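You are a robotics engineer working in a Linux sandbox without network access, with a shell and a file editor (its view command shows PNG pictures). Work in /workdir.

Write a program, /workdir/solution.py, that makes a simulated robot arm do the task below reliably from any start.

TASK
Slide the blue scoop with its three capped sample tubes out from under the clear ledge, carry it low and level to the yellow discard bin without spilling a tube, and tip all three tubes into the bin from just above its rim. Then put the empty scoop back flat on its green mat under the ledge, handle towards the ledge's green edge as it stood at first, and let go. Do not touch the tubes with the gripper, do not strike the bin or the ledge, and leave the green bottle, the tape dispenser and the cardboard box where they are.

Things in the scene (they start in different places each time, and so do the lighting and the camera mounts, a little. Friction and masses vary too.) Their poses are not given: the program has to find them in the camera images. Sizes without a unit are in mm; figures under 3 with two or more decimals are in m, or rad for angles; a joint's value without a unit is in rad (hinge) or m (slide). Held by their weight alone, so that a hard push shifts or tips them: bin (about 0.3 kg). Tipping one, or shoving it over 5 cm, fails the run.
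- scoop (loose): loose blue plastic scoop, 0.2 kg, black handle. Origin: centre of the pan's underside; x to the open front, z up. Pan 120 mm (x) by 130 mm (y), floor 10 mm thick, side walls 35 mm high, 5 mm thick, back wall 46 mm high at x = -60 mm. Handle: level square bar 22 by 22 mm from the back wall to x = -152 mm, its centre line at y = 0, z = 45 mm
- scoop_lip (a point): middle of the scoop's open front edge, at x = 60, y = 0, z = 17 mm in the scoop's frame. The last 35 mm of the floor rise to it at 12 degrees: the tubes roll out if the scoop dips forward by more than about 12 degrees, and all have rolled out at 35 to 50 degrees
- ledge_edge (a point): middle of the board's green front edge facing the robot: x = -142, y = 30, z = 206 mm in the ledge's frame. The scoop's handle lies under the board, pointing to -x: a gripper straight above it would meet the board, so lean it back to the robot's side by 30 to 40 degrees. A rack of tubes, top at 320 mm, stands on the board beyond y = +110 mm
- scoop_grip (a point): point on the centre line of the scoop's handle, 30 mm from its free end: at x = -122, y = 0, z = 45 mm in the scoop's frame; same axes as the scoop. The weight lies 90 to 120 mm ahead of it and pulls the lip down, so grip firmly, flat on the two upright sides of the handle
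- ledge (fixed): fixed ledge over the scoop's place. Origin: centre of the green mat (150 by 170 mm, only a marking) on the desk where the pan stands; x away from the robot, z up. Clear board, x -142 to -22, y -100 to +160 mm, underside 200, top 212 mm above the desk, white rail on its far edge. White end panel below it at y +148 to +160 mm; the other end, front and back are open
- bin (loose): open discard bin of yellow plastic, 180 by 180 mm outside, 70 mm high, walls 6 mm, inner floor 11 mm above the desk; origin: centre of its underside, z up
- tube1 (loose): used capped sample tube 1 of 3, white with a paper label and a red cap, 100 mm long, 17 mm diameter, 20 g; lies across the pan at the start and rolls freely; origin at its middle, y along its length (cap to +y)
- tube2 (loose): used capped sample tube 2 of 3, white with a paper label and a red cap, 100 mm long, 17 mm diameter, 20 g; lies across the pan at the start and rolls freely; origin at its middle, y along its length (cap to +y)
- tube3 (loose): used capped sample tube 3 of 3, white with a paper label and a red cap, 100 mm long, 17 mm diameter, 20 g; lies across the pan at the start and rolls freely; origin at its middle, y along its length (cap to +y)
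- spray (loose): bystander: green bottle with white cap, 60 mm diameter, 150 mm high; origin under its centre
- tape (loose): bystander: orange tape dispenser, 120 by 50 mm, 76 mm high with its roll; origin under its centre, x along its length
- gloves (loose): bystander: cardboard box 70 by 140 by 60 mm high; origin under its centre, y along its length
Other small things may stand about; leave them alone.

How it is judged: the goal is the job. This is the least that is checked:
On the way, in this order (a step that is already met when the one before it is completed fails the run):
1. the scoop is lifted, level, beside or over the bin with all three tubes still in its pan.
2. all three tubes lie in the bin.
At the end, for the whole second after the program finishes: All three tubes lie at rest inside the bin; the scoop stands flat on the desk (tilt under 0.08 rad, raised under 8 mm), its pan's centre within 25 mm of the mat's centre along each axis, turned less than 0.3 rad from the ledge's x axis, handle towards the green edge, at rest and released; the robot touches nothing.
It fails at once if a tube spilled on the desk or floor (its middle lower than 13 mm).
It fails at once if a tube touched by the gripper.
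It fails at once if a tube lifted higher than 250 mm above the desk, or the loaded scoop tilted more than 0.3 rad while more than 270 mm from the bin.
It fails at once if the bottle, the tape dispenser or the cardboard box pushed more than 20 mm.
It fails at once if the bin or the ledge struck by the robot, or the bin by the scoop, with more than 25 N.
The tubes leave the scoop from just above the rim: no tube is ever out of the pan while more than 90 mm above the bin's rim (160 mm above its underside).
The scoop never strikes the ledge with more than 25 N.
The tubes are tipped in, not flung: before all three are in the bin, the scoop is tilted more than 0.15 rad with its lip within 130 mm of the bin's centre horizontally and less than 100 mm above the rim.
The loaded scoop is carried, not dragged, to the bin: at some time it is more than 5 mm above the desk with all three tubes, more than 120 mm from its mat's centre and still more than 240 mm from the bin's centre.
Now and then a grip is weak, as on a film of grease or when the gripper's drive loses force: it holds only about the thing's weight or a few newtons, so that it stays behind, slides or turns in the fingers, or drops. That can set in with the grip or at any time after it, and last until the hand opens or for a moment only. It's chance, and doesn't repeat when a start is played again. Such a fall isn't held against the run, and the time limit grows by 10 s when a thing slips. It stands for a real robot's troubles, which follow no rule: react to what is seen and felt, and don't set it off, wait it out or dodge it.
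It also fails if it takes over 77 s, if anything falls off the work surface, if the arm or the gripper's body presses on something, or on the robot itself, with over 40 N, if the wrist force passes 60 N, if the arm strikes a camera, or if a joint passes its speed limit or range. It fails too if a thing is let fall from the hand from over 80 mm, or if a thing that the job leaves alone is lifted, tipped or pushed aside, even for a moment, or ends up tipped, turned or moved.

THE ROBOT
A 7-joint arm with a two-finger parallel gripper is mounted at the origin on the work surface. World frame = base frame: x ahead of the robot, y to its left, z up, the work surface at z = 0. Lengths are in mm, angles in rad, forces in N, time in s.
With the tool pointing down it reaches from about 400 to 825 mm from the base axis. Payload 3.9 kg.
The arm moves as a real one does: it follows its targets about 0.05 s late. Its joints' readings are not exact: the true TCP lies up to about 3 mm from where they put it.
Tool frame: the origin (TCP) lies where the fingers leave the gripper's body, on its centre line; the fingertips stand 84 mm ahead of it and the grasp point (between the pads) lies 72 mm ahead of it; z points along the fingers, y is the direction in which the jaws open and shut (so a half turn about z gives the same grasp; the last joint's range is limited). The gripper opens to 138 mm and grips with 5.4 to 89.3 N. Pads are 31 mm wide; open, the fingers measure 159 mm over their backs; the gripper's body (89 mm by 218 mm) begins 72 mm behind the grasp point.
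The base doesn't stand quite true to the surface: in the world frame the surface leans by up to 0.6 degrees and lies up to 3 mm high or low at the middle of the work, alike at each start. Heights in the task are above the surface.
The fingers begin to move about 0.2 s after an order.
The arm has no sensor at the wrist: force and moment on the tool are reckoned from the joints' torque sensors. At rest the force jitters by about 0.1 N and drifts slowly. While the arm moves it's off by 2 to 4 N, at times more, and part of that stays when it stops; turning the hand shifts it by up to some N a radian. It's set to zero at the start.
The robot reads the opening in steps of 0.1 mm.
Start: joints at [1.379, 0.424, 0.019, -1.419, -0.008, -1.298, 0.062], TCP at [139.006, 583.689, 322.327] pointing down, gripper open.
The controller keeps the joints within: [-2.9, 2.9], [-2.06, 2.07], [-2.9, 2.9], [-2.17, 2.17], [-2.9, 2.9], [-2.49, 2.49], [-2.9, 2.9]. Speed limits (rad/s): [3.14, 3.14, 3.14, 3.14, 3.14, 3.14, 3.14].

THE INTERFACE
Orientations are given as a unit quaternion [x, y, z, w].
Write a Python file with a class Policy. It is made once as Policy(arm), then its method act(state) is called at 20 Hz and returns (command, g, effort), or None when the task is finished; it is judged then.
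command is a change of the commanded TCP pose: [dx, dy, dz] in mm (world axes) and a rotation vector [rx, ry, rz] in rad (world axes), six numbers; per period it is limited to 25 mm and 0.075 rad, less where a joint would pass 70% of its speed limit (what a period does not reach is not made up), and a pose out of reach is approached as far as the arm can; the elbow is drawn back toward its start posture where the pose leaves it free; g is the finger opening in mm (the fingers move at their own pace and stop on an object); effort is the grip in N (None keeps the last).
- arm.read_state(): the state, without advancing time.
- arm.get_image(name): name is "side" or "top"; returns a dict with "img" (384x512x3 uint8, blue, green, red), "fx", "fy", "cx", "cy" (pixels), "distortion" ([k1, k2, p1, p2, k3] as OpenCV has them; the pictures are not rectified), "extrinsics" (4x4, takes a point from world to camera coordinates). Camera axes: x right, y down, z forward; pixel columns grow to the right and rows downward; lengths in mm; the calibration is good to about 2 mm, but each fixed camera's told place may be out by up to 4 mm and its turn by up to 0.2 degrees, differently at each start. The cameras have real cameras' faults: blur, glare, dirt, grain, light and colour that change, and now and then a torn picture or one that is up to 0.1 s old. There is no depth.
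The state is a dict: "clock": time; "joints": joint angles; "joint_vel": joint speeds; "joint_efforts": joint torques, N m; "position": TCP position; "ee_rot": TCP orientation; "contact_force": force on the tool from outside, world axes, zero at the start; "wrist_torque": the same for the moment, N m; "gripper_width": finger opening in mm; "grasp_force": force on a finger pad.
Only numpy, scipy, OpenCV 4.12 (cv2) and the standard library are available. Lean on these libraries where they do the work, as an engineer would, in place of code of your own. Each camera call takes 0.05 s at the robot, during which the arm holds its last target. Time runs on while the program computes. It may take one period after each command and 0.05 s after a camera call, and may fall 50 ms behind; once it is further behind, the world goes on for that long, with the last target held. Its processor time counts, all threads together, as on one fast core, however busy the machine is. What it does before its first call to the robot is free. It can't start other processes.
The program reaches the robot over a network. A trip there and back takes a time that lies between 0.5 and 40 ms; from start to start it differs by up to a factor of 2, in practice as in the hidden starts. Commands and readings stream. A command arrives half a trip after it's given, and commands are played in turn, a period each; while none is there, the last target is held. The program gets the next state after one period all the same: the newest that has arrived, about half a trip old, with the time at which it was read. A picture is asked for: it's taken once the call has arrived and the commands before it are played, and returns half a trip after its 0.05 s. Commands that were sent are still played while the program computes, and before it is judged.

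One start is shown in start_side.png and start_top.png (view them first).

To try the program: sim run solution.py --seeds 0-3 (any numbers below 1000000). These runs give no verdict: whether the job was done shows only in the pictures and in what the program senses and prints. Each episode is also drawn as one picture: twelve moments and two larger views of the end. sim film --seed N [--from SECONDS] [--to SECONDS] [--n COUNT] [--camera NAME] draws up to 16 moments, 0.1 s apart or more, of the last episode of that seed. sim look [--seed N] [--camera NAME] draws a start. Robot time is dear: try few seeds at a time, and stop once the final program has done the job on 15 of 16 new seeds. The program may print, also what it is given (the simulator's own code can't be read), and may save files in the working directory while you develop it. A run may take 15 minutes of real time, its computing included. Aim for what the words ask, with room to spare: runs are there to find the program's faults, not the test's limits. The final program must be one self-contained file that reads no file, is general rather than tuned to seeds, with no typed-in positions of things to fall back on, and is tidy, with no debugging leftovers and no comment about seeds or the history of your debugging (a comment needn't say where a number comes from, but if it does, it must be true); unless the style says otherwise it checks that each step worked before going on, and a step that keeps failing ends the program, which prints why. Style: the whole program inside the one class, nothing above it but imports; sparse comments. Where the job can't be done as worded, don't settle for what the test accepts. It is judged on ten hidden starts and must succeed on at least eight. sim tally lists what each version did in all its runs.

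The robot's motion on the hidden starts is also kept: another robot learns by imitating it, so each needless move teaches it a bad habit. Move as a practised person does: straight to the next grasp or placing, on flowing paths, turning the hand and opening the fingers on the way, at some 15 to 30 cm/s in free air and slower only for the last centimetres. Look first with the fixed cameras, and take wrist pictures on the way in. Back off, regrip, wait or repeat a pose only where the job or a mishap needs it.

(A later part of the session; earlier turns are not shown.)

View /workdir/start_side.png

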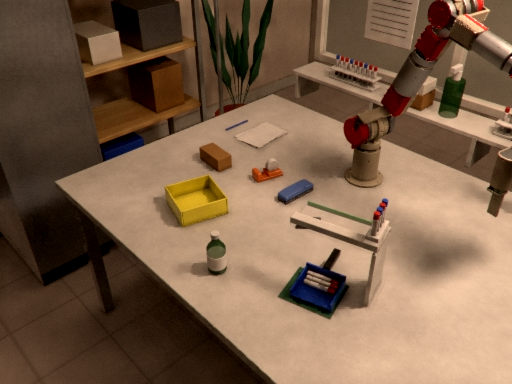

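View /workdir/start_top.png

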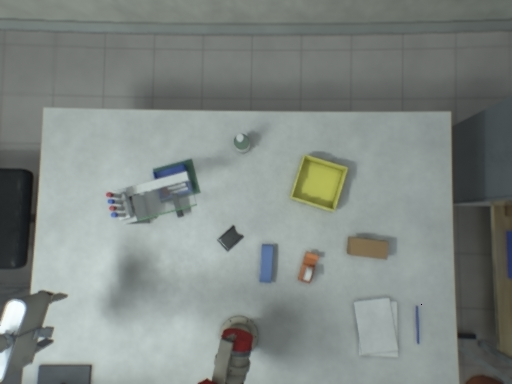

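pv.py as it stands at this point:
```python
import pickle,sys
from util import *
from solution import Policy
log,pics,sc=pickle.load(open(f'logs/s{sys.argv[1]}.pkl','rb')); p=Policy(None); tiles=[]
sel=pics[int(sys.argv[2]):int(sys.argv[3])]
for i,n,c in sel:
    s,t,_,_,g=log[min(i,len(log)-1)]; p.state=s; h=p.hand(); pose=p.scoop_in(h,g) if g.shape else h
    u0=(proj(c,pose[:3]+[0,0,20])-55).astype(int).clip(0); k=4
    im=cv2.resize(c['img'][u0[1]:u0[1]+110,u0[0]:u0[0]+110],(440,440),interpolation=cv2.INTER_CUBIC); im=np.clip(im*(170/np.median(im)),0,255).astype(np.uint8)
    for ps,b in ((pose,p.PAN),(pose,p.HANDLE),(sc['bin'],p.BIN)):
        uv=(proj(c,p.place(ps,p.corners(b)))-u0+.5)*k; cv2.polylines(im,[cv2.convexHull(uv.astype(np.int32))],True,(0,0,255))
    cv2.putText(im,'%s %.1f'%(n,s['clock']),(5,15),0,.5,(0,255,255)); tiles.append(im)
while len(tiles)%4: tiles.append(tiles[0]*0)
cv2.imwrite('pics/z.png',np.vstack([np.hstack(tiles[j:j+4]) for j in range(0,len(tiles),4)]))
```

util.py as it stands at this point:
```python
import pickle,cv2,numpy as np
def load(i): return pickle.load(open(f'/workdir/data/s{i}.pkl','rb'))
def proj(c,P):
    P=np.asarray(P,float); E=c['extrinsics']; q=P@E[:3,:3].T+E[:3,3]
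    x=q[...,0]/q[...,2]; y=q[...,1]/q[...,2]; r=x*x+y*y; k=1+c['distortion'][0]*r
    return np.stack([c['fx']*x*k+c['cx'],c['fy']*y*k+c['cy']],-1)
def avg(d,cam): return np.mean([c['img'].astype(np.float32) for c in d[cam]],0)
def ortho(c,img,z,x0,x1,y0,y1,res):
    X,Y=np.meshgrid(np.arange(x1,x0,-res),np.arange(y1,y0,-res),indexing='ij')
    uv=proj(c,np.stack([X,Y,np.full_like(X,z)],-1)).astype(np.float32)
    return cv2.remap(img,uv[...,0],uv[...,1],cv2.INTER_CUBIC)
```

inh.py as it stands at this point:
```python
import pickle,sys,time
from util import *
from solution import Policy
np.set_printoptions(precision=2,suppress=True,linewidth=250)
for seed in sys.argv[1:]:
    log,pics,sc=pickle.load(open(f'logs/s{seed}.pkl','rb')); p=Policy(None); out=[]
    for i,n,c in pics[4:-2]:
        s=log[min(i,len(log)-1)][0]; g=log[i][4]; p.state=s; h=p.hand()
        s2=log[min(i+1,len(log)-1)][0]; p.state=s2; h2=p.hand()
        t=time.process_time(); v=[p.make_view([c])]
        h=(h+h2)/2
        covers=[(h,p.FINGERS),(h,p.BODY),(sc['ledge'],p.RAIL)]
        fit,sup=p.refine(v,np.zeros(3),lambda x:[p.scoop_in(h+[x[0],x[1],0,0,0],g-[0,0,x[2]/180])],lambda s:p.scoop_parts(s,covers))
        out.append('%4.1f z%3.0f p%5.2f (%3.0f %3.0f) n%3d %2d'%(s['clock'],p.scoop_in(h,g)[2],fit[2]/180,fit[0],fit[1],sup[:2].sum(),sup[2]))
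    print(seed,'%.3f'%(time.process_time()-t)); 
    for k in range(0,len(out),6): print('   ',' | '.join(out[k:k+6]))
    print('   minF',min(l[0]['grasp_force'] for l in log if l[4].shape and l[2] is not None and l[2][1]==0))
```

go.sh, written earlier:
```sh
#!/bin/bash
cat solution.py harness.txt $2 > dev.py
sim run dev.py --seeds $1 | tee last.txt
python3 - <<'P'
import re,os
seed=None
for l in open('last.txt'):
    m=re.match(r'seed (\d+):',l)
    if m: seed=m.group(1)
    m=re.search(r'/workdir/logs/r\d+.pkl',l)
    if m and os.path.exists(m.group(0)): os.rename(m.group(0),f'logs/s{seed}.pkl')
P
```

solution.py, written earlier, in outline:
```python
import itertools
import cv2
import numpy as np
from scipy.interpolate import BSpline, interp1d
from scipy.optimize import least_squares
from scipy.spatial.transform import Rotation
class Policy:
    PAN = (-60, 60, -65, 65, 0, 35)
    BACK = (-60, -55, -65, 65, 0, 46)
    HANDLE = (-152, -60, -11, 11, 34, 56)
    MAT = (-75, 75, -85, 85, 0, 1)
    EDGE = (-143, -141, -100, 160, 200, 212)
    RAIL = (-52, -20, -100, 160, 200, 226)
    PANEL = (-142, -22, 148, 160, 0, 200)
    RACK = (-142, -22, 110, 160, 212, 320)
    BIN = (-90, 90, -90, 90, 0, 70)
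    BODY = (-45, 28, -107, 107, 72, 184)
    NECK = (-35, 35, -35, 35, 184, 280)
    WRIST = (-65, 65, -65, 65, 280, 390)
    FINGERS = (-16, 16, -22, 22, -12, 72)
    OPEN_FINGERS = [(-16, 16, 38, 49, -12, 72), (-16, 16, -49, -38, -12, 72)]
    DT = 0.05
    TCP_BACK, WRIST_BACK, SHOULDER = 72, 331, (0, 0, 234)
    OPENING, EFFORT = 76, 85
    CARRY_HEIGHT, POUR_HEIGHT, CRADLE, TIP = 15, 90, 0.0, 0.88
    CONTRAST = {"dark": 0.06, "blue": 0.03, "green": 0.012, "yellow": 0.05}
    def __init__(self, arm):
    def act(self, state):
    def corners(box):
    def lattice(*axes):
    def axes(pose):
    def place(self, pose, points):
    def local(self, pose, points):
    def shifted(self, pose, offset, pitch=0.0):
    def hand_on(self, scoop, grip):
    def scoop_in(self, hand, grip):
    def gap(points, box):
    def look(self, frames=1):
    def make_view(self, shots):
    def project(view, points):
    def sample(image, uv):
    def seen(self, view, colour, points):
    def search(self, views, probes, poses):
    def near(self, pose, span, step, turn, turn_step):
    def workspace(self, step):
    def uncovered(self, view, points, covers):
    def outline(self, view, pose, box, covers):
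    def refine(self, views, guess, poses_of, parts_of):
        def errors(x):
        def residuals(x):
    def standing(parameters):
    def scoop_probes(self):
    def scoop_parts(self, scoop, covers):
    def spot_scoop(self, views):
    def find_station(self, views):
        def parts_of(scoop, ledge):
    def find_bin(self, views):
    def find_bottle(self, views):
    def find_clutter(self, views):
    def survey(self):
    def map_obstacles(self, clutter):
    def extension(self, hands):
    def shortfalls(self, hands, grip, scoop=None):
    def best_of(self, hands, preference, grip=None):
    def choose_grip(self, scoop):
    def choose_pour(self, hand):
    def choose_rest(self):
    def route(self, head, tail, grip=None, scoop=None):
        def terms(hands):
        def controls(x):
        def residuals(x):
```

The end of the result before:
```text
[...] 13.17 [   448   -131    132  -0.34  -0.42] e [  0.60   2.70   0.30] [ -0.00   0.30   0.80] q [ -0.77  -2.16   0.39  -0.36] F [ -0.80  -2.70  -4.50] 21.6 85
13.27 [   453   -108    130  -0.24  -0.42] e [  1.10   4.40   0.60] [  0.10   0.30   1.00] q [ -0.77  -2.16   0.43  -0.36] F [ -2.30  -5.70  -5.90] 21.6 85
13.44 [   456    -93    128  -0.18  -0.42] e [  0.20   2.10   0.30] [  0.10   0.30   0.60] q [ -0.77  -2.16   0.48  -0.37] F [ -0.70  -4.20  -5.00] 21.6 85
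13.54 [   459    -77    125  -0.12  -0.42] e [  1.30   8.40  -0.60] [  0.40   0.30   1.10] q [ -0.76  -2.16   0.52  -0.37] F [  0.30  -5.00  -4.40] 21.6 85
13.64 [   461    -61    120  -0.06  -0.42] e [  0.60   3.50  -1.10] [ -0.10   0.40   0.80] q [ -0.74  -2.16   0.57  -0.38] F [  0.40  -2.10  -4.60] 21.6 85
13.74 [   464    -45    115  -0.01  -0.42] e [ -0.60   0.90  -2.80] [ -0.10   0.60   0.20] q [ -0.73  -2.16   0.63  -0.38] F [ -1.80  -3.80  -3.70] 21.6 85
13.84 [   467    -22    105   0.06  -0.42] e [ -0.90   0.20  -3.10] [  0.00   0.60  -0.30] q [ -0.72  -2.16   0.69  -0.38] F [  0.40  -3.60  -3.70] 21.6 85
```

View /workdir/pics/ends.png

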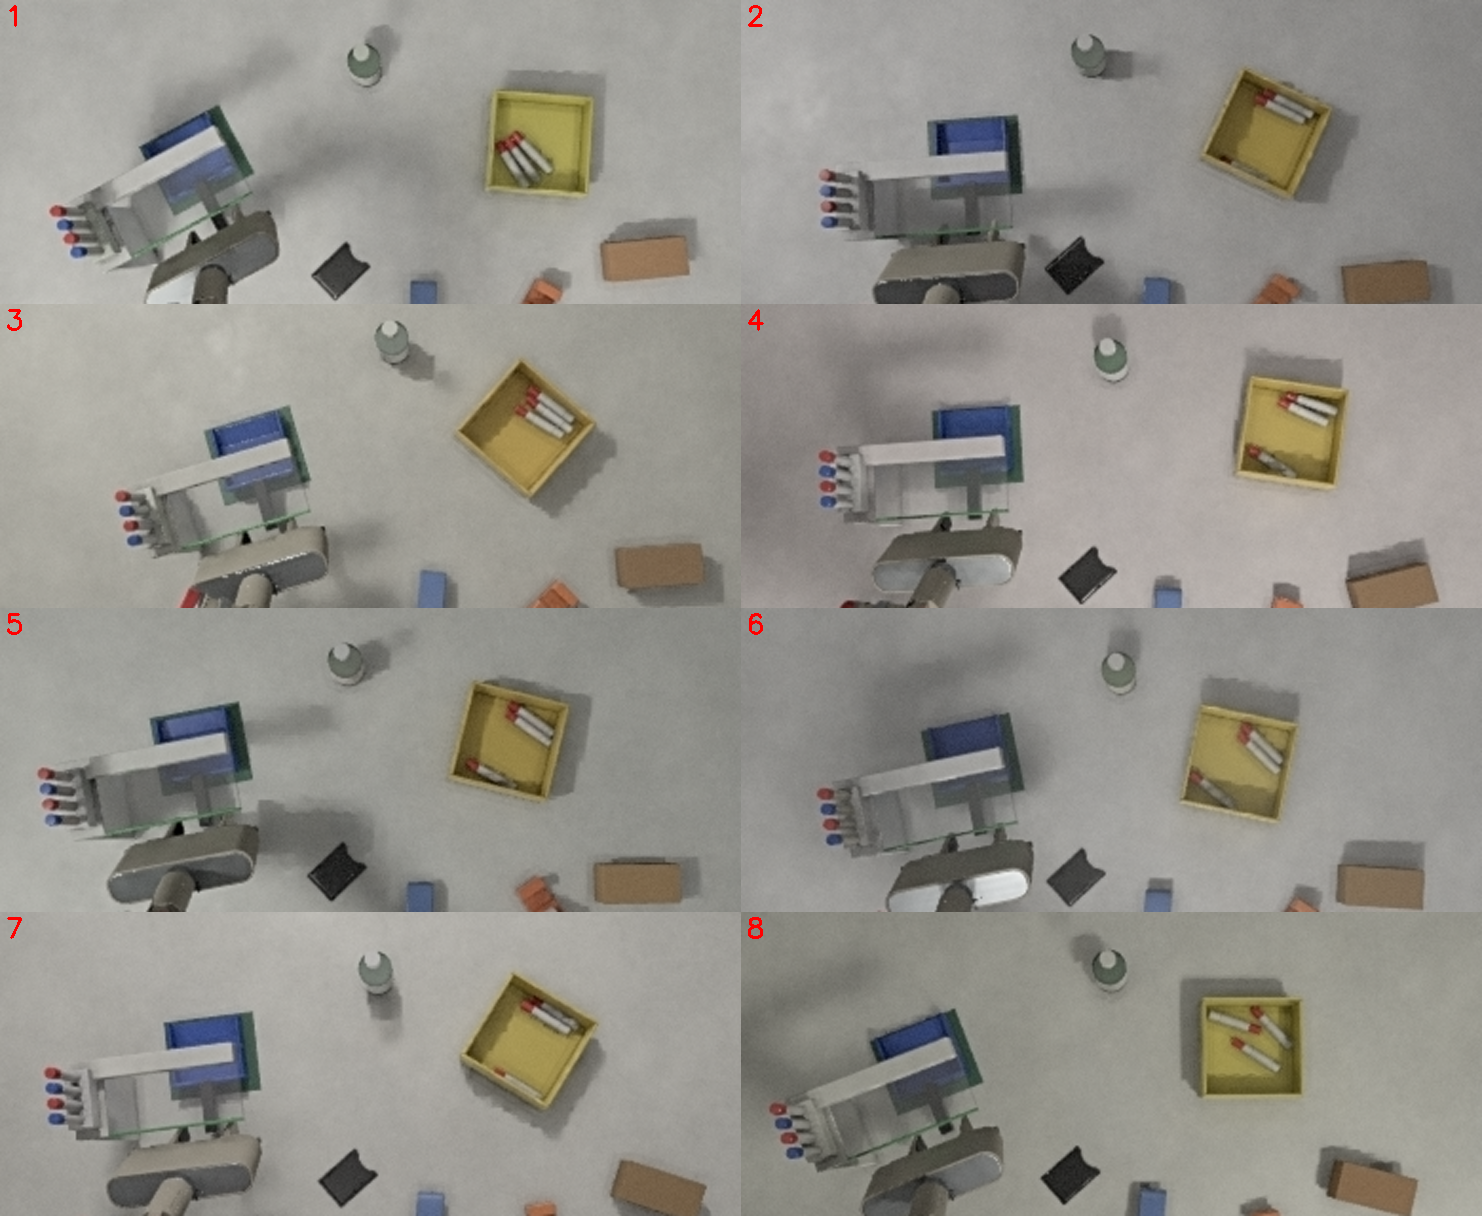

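```bash
cd /workdir; cat > weak1.txt <<'E'
    def meddle(self, state, c):
        return c if c is None else (c[0], c[1], 5.4)
    def run(self):
        self.targets = [self.hand()] * 2
        self.survey()
        self.EFFORT = 5.4
        yield from self.pick()
        start = self.targets[-1]
        self.look()
        for h in (8, 15, 0.1, 24, 0.1, 32):
            yield from self.follow(self.pace(np.linspace(self.targets[-1], start + [-h * .4, 0, h, 0, 0], 10), 120, (0, 0)))
            yield from self.hold(14)
            self.look()
E
./go.sh 12 weak1.txt; python3 pv.py 12 4 18
```

View /workdir/pics/z.png

```text
seed 12: ran (15.99 s, 0.22 s of it while the program computed)
  peaks (forces smoothed over 0.04 s; joint_speed as a share of its limit): {'wrist_N': 2.69, 'joint_speed': 0.17}
  printed:
    /workdir/logs/r219680529048.pkl
    [5.8301e+02 3.0344e+02 0.0000e+00 3.0000e-02 0.0000e+00] [5.8426e+02 3.1289e+02 0.0000e+00 1.3000e-01 0.0000e+00] [ 6.5520e+02 -3.1951e+02  0.0000e+00 -1.7000e-01  0.0000e+00] [790.  30.] [ 73.  17.  56. 149. 109.] 188.0 0.60694075
    grip [-122.           44.           -0.48869219] [-121.87179764   41.82036955   -0.48958964] 22.05 5.395637154579163
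seed 12 drawn, picture: /workdir/pics/film_28_12.png
1 run
```

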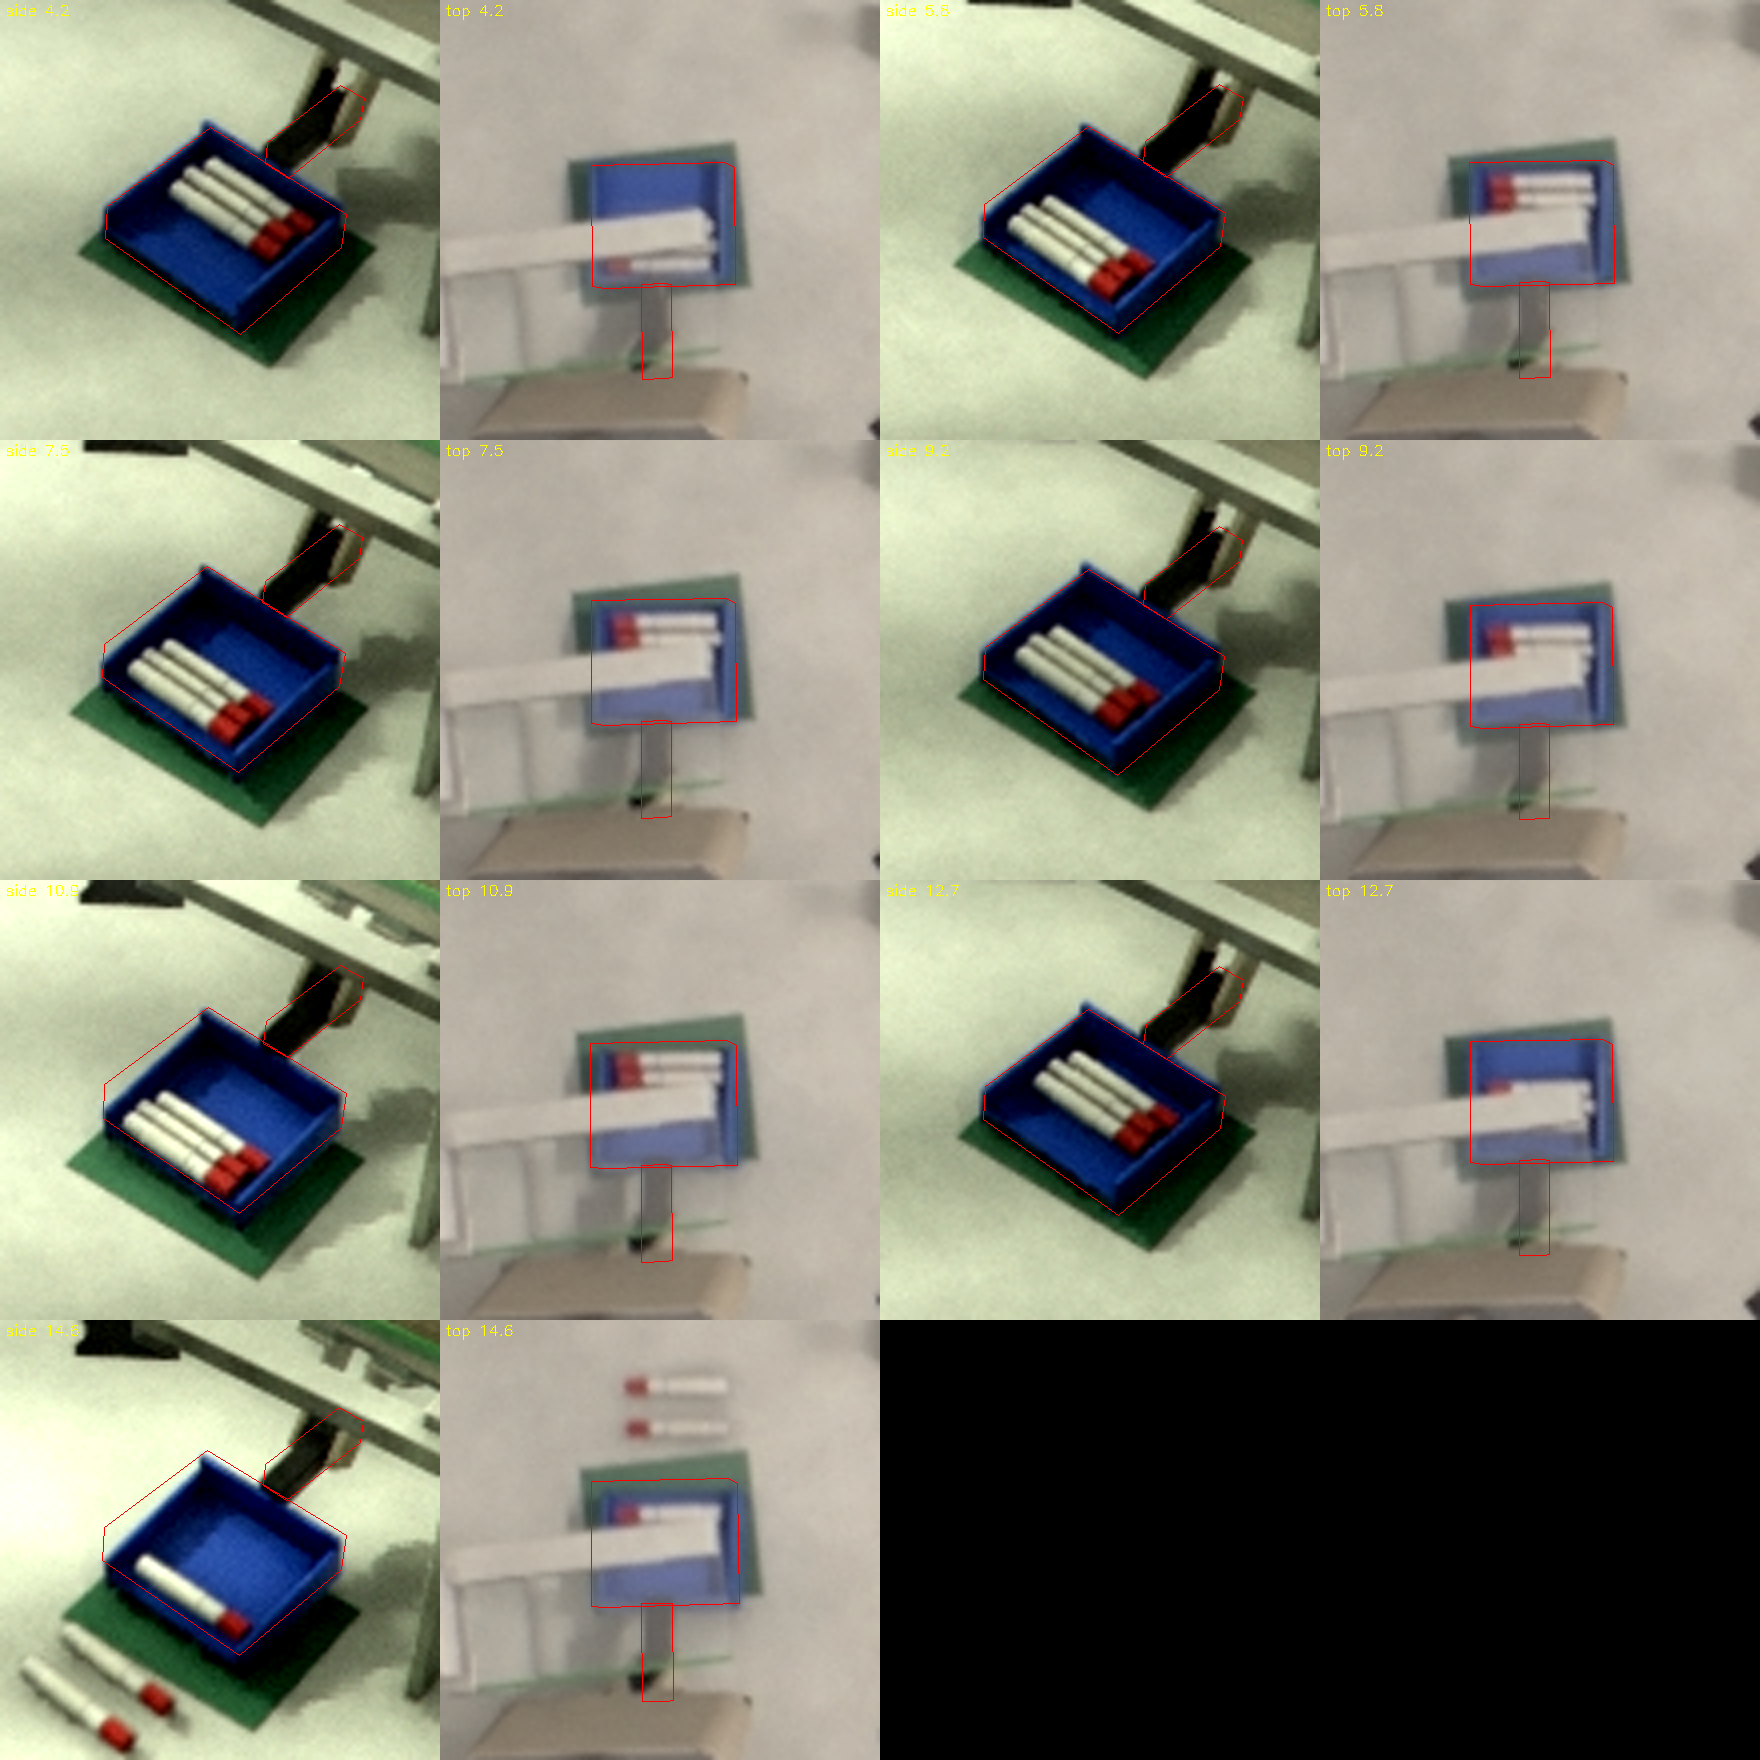

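```bash
cd /workdir; cat > inh.py <<'E'
import pickle,sys,time
from util import *
from solution import Policy
np.set_printoptions(precision=2,suppress=True,linewidth=250)
def sag(p,v,h0,h1,g,sc):
    h=(h0+h1)/2
    covers=[(h,p.FINGERS),(h,p.BODY),(sc['ledge'],p.RAIL),(sc['bottle'],(-30,30,-30,30,0,150))]
    s=p.scoop_in(h,g); pts,nr=p.outline(v,s,p.PAN,covers+[(s,p.BACK),(s,p.HANDLE)])
    ages=np.linspace(-1.2,.8,9); dips=np.arange(-.12,.6,.01)
    G=p.lattice(ages,dips); H=h0+G[:,:1]*(h1-h0); S=p.shifted(p.shifted(H,[0,0,0],G[:,1]-g[2]),[-g[0],0,-g[1]])
    uv=p.project(v,p.place(S,pts))
    sc_=(p.sample(v['blue'],uv-1.5*nr)-p.sample(v['blue'],uv+1.5*nr)).mean(1)
    k=sc_.argmax(); return G[k],sc_[k]
for seed in sys.argv[1:]:
    log,pics,sc=pickle.load(open(f'logs/s{seed}.pkl','rb')); p=Policy(None); out=[]
    for i,n,c in pics[4:]:
        if n!='side' or i+1>=len(log): continue
        s=log[i-1][0] if 0 else log[i][0]; g=log[i][4]; p.state=s; h=p.hand()
        p.state=log[i+1][0]; h2=p.hand()
        t=time.process_time(); v=p.make_view([c]); r,q=sag(p,v,h,h2,g,sc)
        out.append('%4.1f z%3.0f p%5.2f a%4.1f q%.2f'%(s['clock'],p.scoop_in(h,g)[2],r[1],r[0],q))
    print(seed,'%.3f'%(time.process_time()-t)); 
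    for k in range(0,len(out),7): print('   ',' | '.join(out[k:k+7]))
E
OMP_NUM_THREADS=1 python3 inh.py 12 2 3 5 6 7 8 1
```

```text
12 0.018
     4.2 z  0 p-0.03 a-1.2 q0.53 |  5.8 z 11 p 0.03 a-0.4 q0.59 |  7.5 z 17 p 0.07 a 0.8 q0.59 |  9.2 z  1 p-0.03 a-1.2 q0.52 | 10.9 z 27 p 0.13 a 0.1 q0.56 | 12.7 z  1 p-0.03 a-0.9 q0.52
2 0.017
     5.1 z 15 p 0.02 a-0.2 q0.53 |  5.7 z 19 p 0.03 a-0.2 q0.55 |  6.3 z 19 p 0.04 a 0.1 q0.53 |  7.0 z 34 p-0.01 a-0.2 q0.52 |  7.6 z 72 p-0.01 a-0.2 q0.56 |  8.2 z 90 p-0.00 a-0.4 q0.58 |  8.8 z 90 p 0.07 a-0.9 q0.52
     9.5 z103 p 0.05 a-0.2 q0.58 | 10.1 z110 p 0.02 a-0.4 q0.55 | 10.7 z124 p 0.08 a 0.1 q0.51 | 11.4 z127 p 0.11 a-1.2 q0.39 | 12.1 z126 p 0.04 a 0.3 q0.50 | 12.7 z110 p 0.09 a 0.1 q0.55 | 13.3 z 94 p 0.09 a 0.6 q0.43
    14.0 z 91 p 0.03 a 0.6 q0.59 | 14.6 z 76 p 0.02 a 0.3 q0.57 | 15.2 z 32 p 0.03 a 0.3 q0.48 | 15.9 z 10 p 0.05 a 0.3 q0.58 | 16.5 z 10 p 0.05 a 0.6 q0.57
3 0.016
     5.3 z 11 p-0.02 a-0.2 q0.62 |  6.0 z 21 p-0.04 a-0.2 q0.57 |  6.6 z 51 p-0.03 a 0.1 q0.48 |  7.2 z 85 p-0.01 a 0.1 q0.59 |  7.8 z 91 p-0.02 a 0.1 q0.59 |  8.5 z 92 p 0.01 a 0.3 q0.61 |  9.1 z104 p-0.02 a-0.2 q0.51
     9.7 z119 p-0.00 a-0.7 q0.54 | 10.3 z126 p 0.01 a-0.9 q0.48 | 11.4 z126 p 0.02 a 0.1 q0.49 | 12.0 z110 p 0.02 a 0.1 q0.61 | 12.6 z 93 p 0.02 a-0.2 q0.60 | 13.3 z 91 p-0.01 a 0.3 q0.60 | 13.9 z 76 p-0.00 a 0.3 q0.58
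    14.5 z 31 p-0.01 a 0.1 q0.58 | 15.2 z  9 p-0.00 a 0.3 q0.62
5 0.017
     5.1 z 16 p-0.05 a-0.7 q0.53 |  5.7 z 15 p-0.01 a 0.1 q0.53 |  6.3 z 27 p-0.02 a 0.1 q0.46 |  7.0 z 57 p-0.01 a 0.1 q0.54 |  7.6 z 86 p 0.04 a-0.2 q0.58 |  8.2 z 90 p 0.03 a 0.6 q0.60 |  8.8 z 96 p 0.03 a 0.1 q0.59
     9.5 z110 p 0.06 a 0.1 q0.55 | 10.1 z122 p 0.06 a 0.1 q0.45 | 10.7 z128 p 0.06 a-0.7 q0.41 | 11.6 z125 p 0.12 a-0.4 q0.47 | 12.2 z110 p 0.06 a 0.3 q0.57 | 12.8 z 92 p 0.03 a 0.6 q0.60 | 13.4 z 88 p 0.02 a 0.1 q0.57
    14.1 z 69 p 0.10 a 0.1 q0.58 | 14.7 z 27 p 0.02 a 0.1 q0.49 | 15.3 z 15 p 0.01 a 0.3 q0.55 | 16.0 z 11 p-0.00 a 0.8 q0.52
6 0.017
     5.1 z 12 p 0.02 a-0.2 q0.47 |  5.7 z 18 p 0.02 a 0.1 q0.45 |  6.3 z 36 p-0.01 a-0.4 q0.37 |  6.9 z 65 p 0.11 a-0.2 q0.40 |  7.6 z 85 p 0.02 a 0.3 q0.38 |  8.2 z 90 p-0.02 a-0.2 q0.42 |  8.8 z101 p-0.05 a-0.4 q0.39
     9.4 z111 p 0.06 a 0.3 q0.25 | 10.0 z125 p 0.07 a 0.8 q0.24 | 10.6 z128 p 0.15 a 0.8 q0.18 | 11.5 z126 p 0.21 a-1.2 q0.23 | 12.1 z109 p 0.02 a 0.6 q0.29 | 12.7 z 92 p 0.03 a 0.3 q0.47 | 13.3 z 87 p-0.00 a 0.6 q0.37
    13.9 z 75 p 0.10 a-0.4 q0.44 | 14.6 z 35 p 0.03 a 0.1 q0.38 | 15.2 z 15 p 0.07 a 0.1 q0.44 | 15.8 z  8 p 0.11 a-1.2 q0.50
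7 0.016
     4.9 z 14 p-0.02 a-0.2 q0.51 |  5.5 z 16 p-0.03 a 0.1 q0.41 |  6.1 z 27 p-0.02 a 0.1 q0.36 |  6.7 z 56 p-0.00 a-0.2 q0.46 |  7.3 z 83 p 0.01 a 0.1 q0.57 |  8.0 z 91 p 0.06 a 0.8 q0.51 |  8.6 z 92 p 0.03 a 0.8 q0.55
     9.2 z106 p 0.04 a 0.3 q0.45 |  9.8 z118 p 0.03 a 0.1 q0.57 | 10.4 z126 p 0.03 a-0.2 q0.48 | 11.4 z124 p 0.05 a-0.2 q0.51 | 12.1 z110 p 0.04 a-0.2 q0.58 | 12.7 z 94 p 0.05 a-0.7 q0.49 | 13.3 z 92 p 0.04 a 0.1 q0.54
    13.9 z 75 p 0.06 a 0.1 q0.53 | 14.5 z 34 p 0.04 a 0.1 q0.41 | 15.2 z 11 p-0.00 a 0.1 q0.45 | 15.8 z 11 p-0.00 a 0.1 q0.50
8 0.017
     5.0 z 12 p-0.02 a 0.1 q0.46 |  5.6 z 17 p-0.03 a 0.1 q0.40 |  6.2 z 24 p-0.04 a 0.1 q0.32 |  6.8 z 53 p 0.05 a 0.6 q0.32 |  7.4 z 85 p 0.14 a 0.8 q0.37 |  8.0 z 91 p-0.02 a 0.8 q0.37 |  8.7 z 93 p-0.02 a 0.8 q0.42
     9.3 z108 p-0.05 a-0.2 q0.32 |  9.9 z119 p-0.03 a-0.9 q0.38 | 10.5 z126 p-0.01 a-0.9 q0.25 | 11.5 z124 p 0.12 a-1.2 q0.30 | 12.1 z110 p-0.00 a-0.2 q0.47 | 12.7 z 93 p 0.04 a-1.2 q0.41 | 13.3 z 90 p 0.06 a-0.4 q0.39
    13.9 z 73 p 0.03 a 0.1 q0.31 | 14.5 z 35 p 0.01 a 0.1 q0.33 | 15.1 z 13 p-0.01 a 0.1 q0.39 | 15.8 z 15 p 0.01 a-0.4 q0.46
1 0.017
     5.0 z 14 p-0.01 a 0.3 q0.55 |  5.7 z 19 p-0.03 a 0.1 q0.53 |  6.3 z 22 p-0.02 a 0.1 q0.50 |  6.9 z 47 p 0.03 a 0.3 q0.45 |  7.5 z 74 p 0.01 a 0.1 q0.50 |  8.1 z 91 p-0.00 a 0.1 q0.63 |  8.8 z 92 p 0.01 a 0.1 q0.64
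     9.4 z104 p-0.00 a-0.2 q0.48 | 10.0 z116 p-0.00 a-0.7 q0.50 | 10.6 z125 p 0.04 a 0.1 q0.39 | 11.8 z124 p 0.06 a 0.1 q0.43 | 12.4 z109 p 0.01 a 0.3 q0.60 | 13.0 z 92 p 0.03 a 0.3 q0.62 | 13.6 z 89 p 0.02 a 0.1 q0.58
    14.2 z 70 p 0.01 a 0.1 q0.53 | 14.8 z 36 p 0.01 a 0.3 q0.53 | 15.5 z 16 p-0.02 a 0.1 q0.48 | 16.1 z 17 p 0.01 a 0.3 q0.55 | 16.7 z  3 p-0.01 a-1.2 q0.59
```

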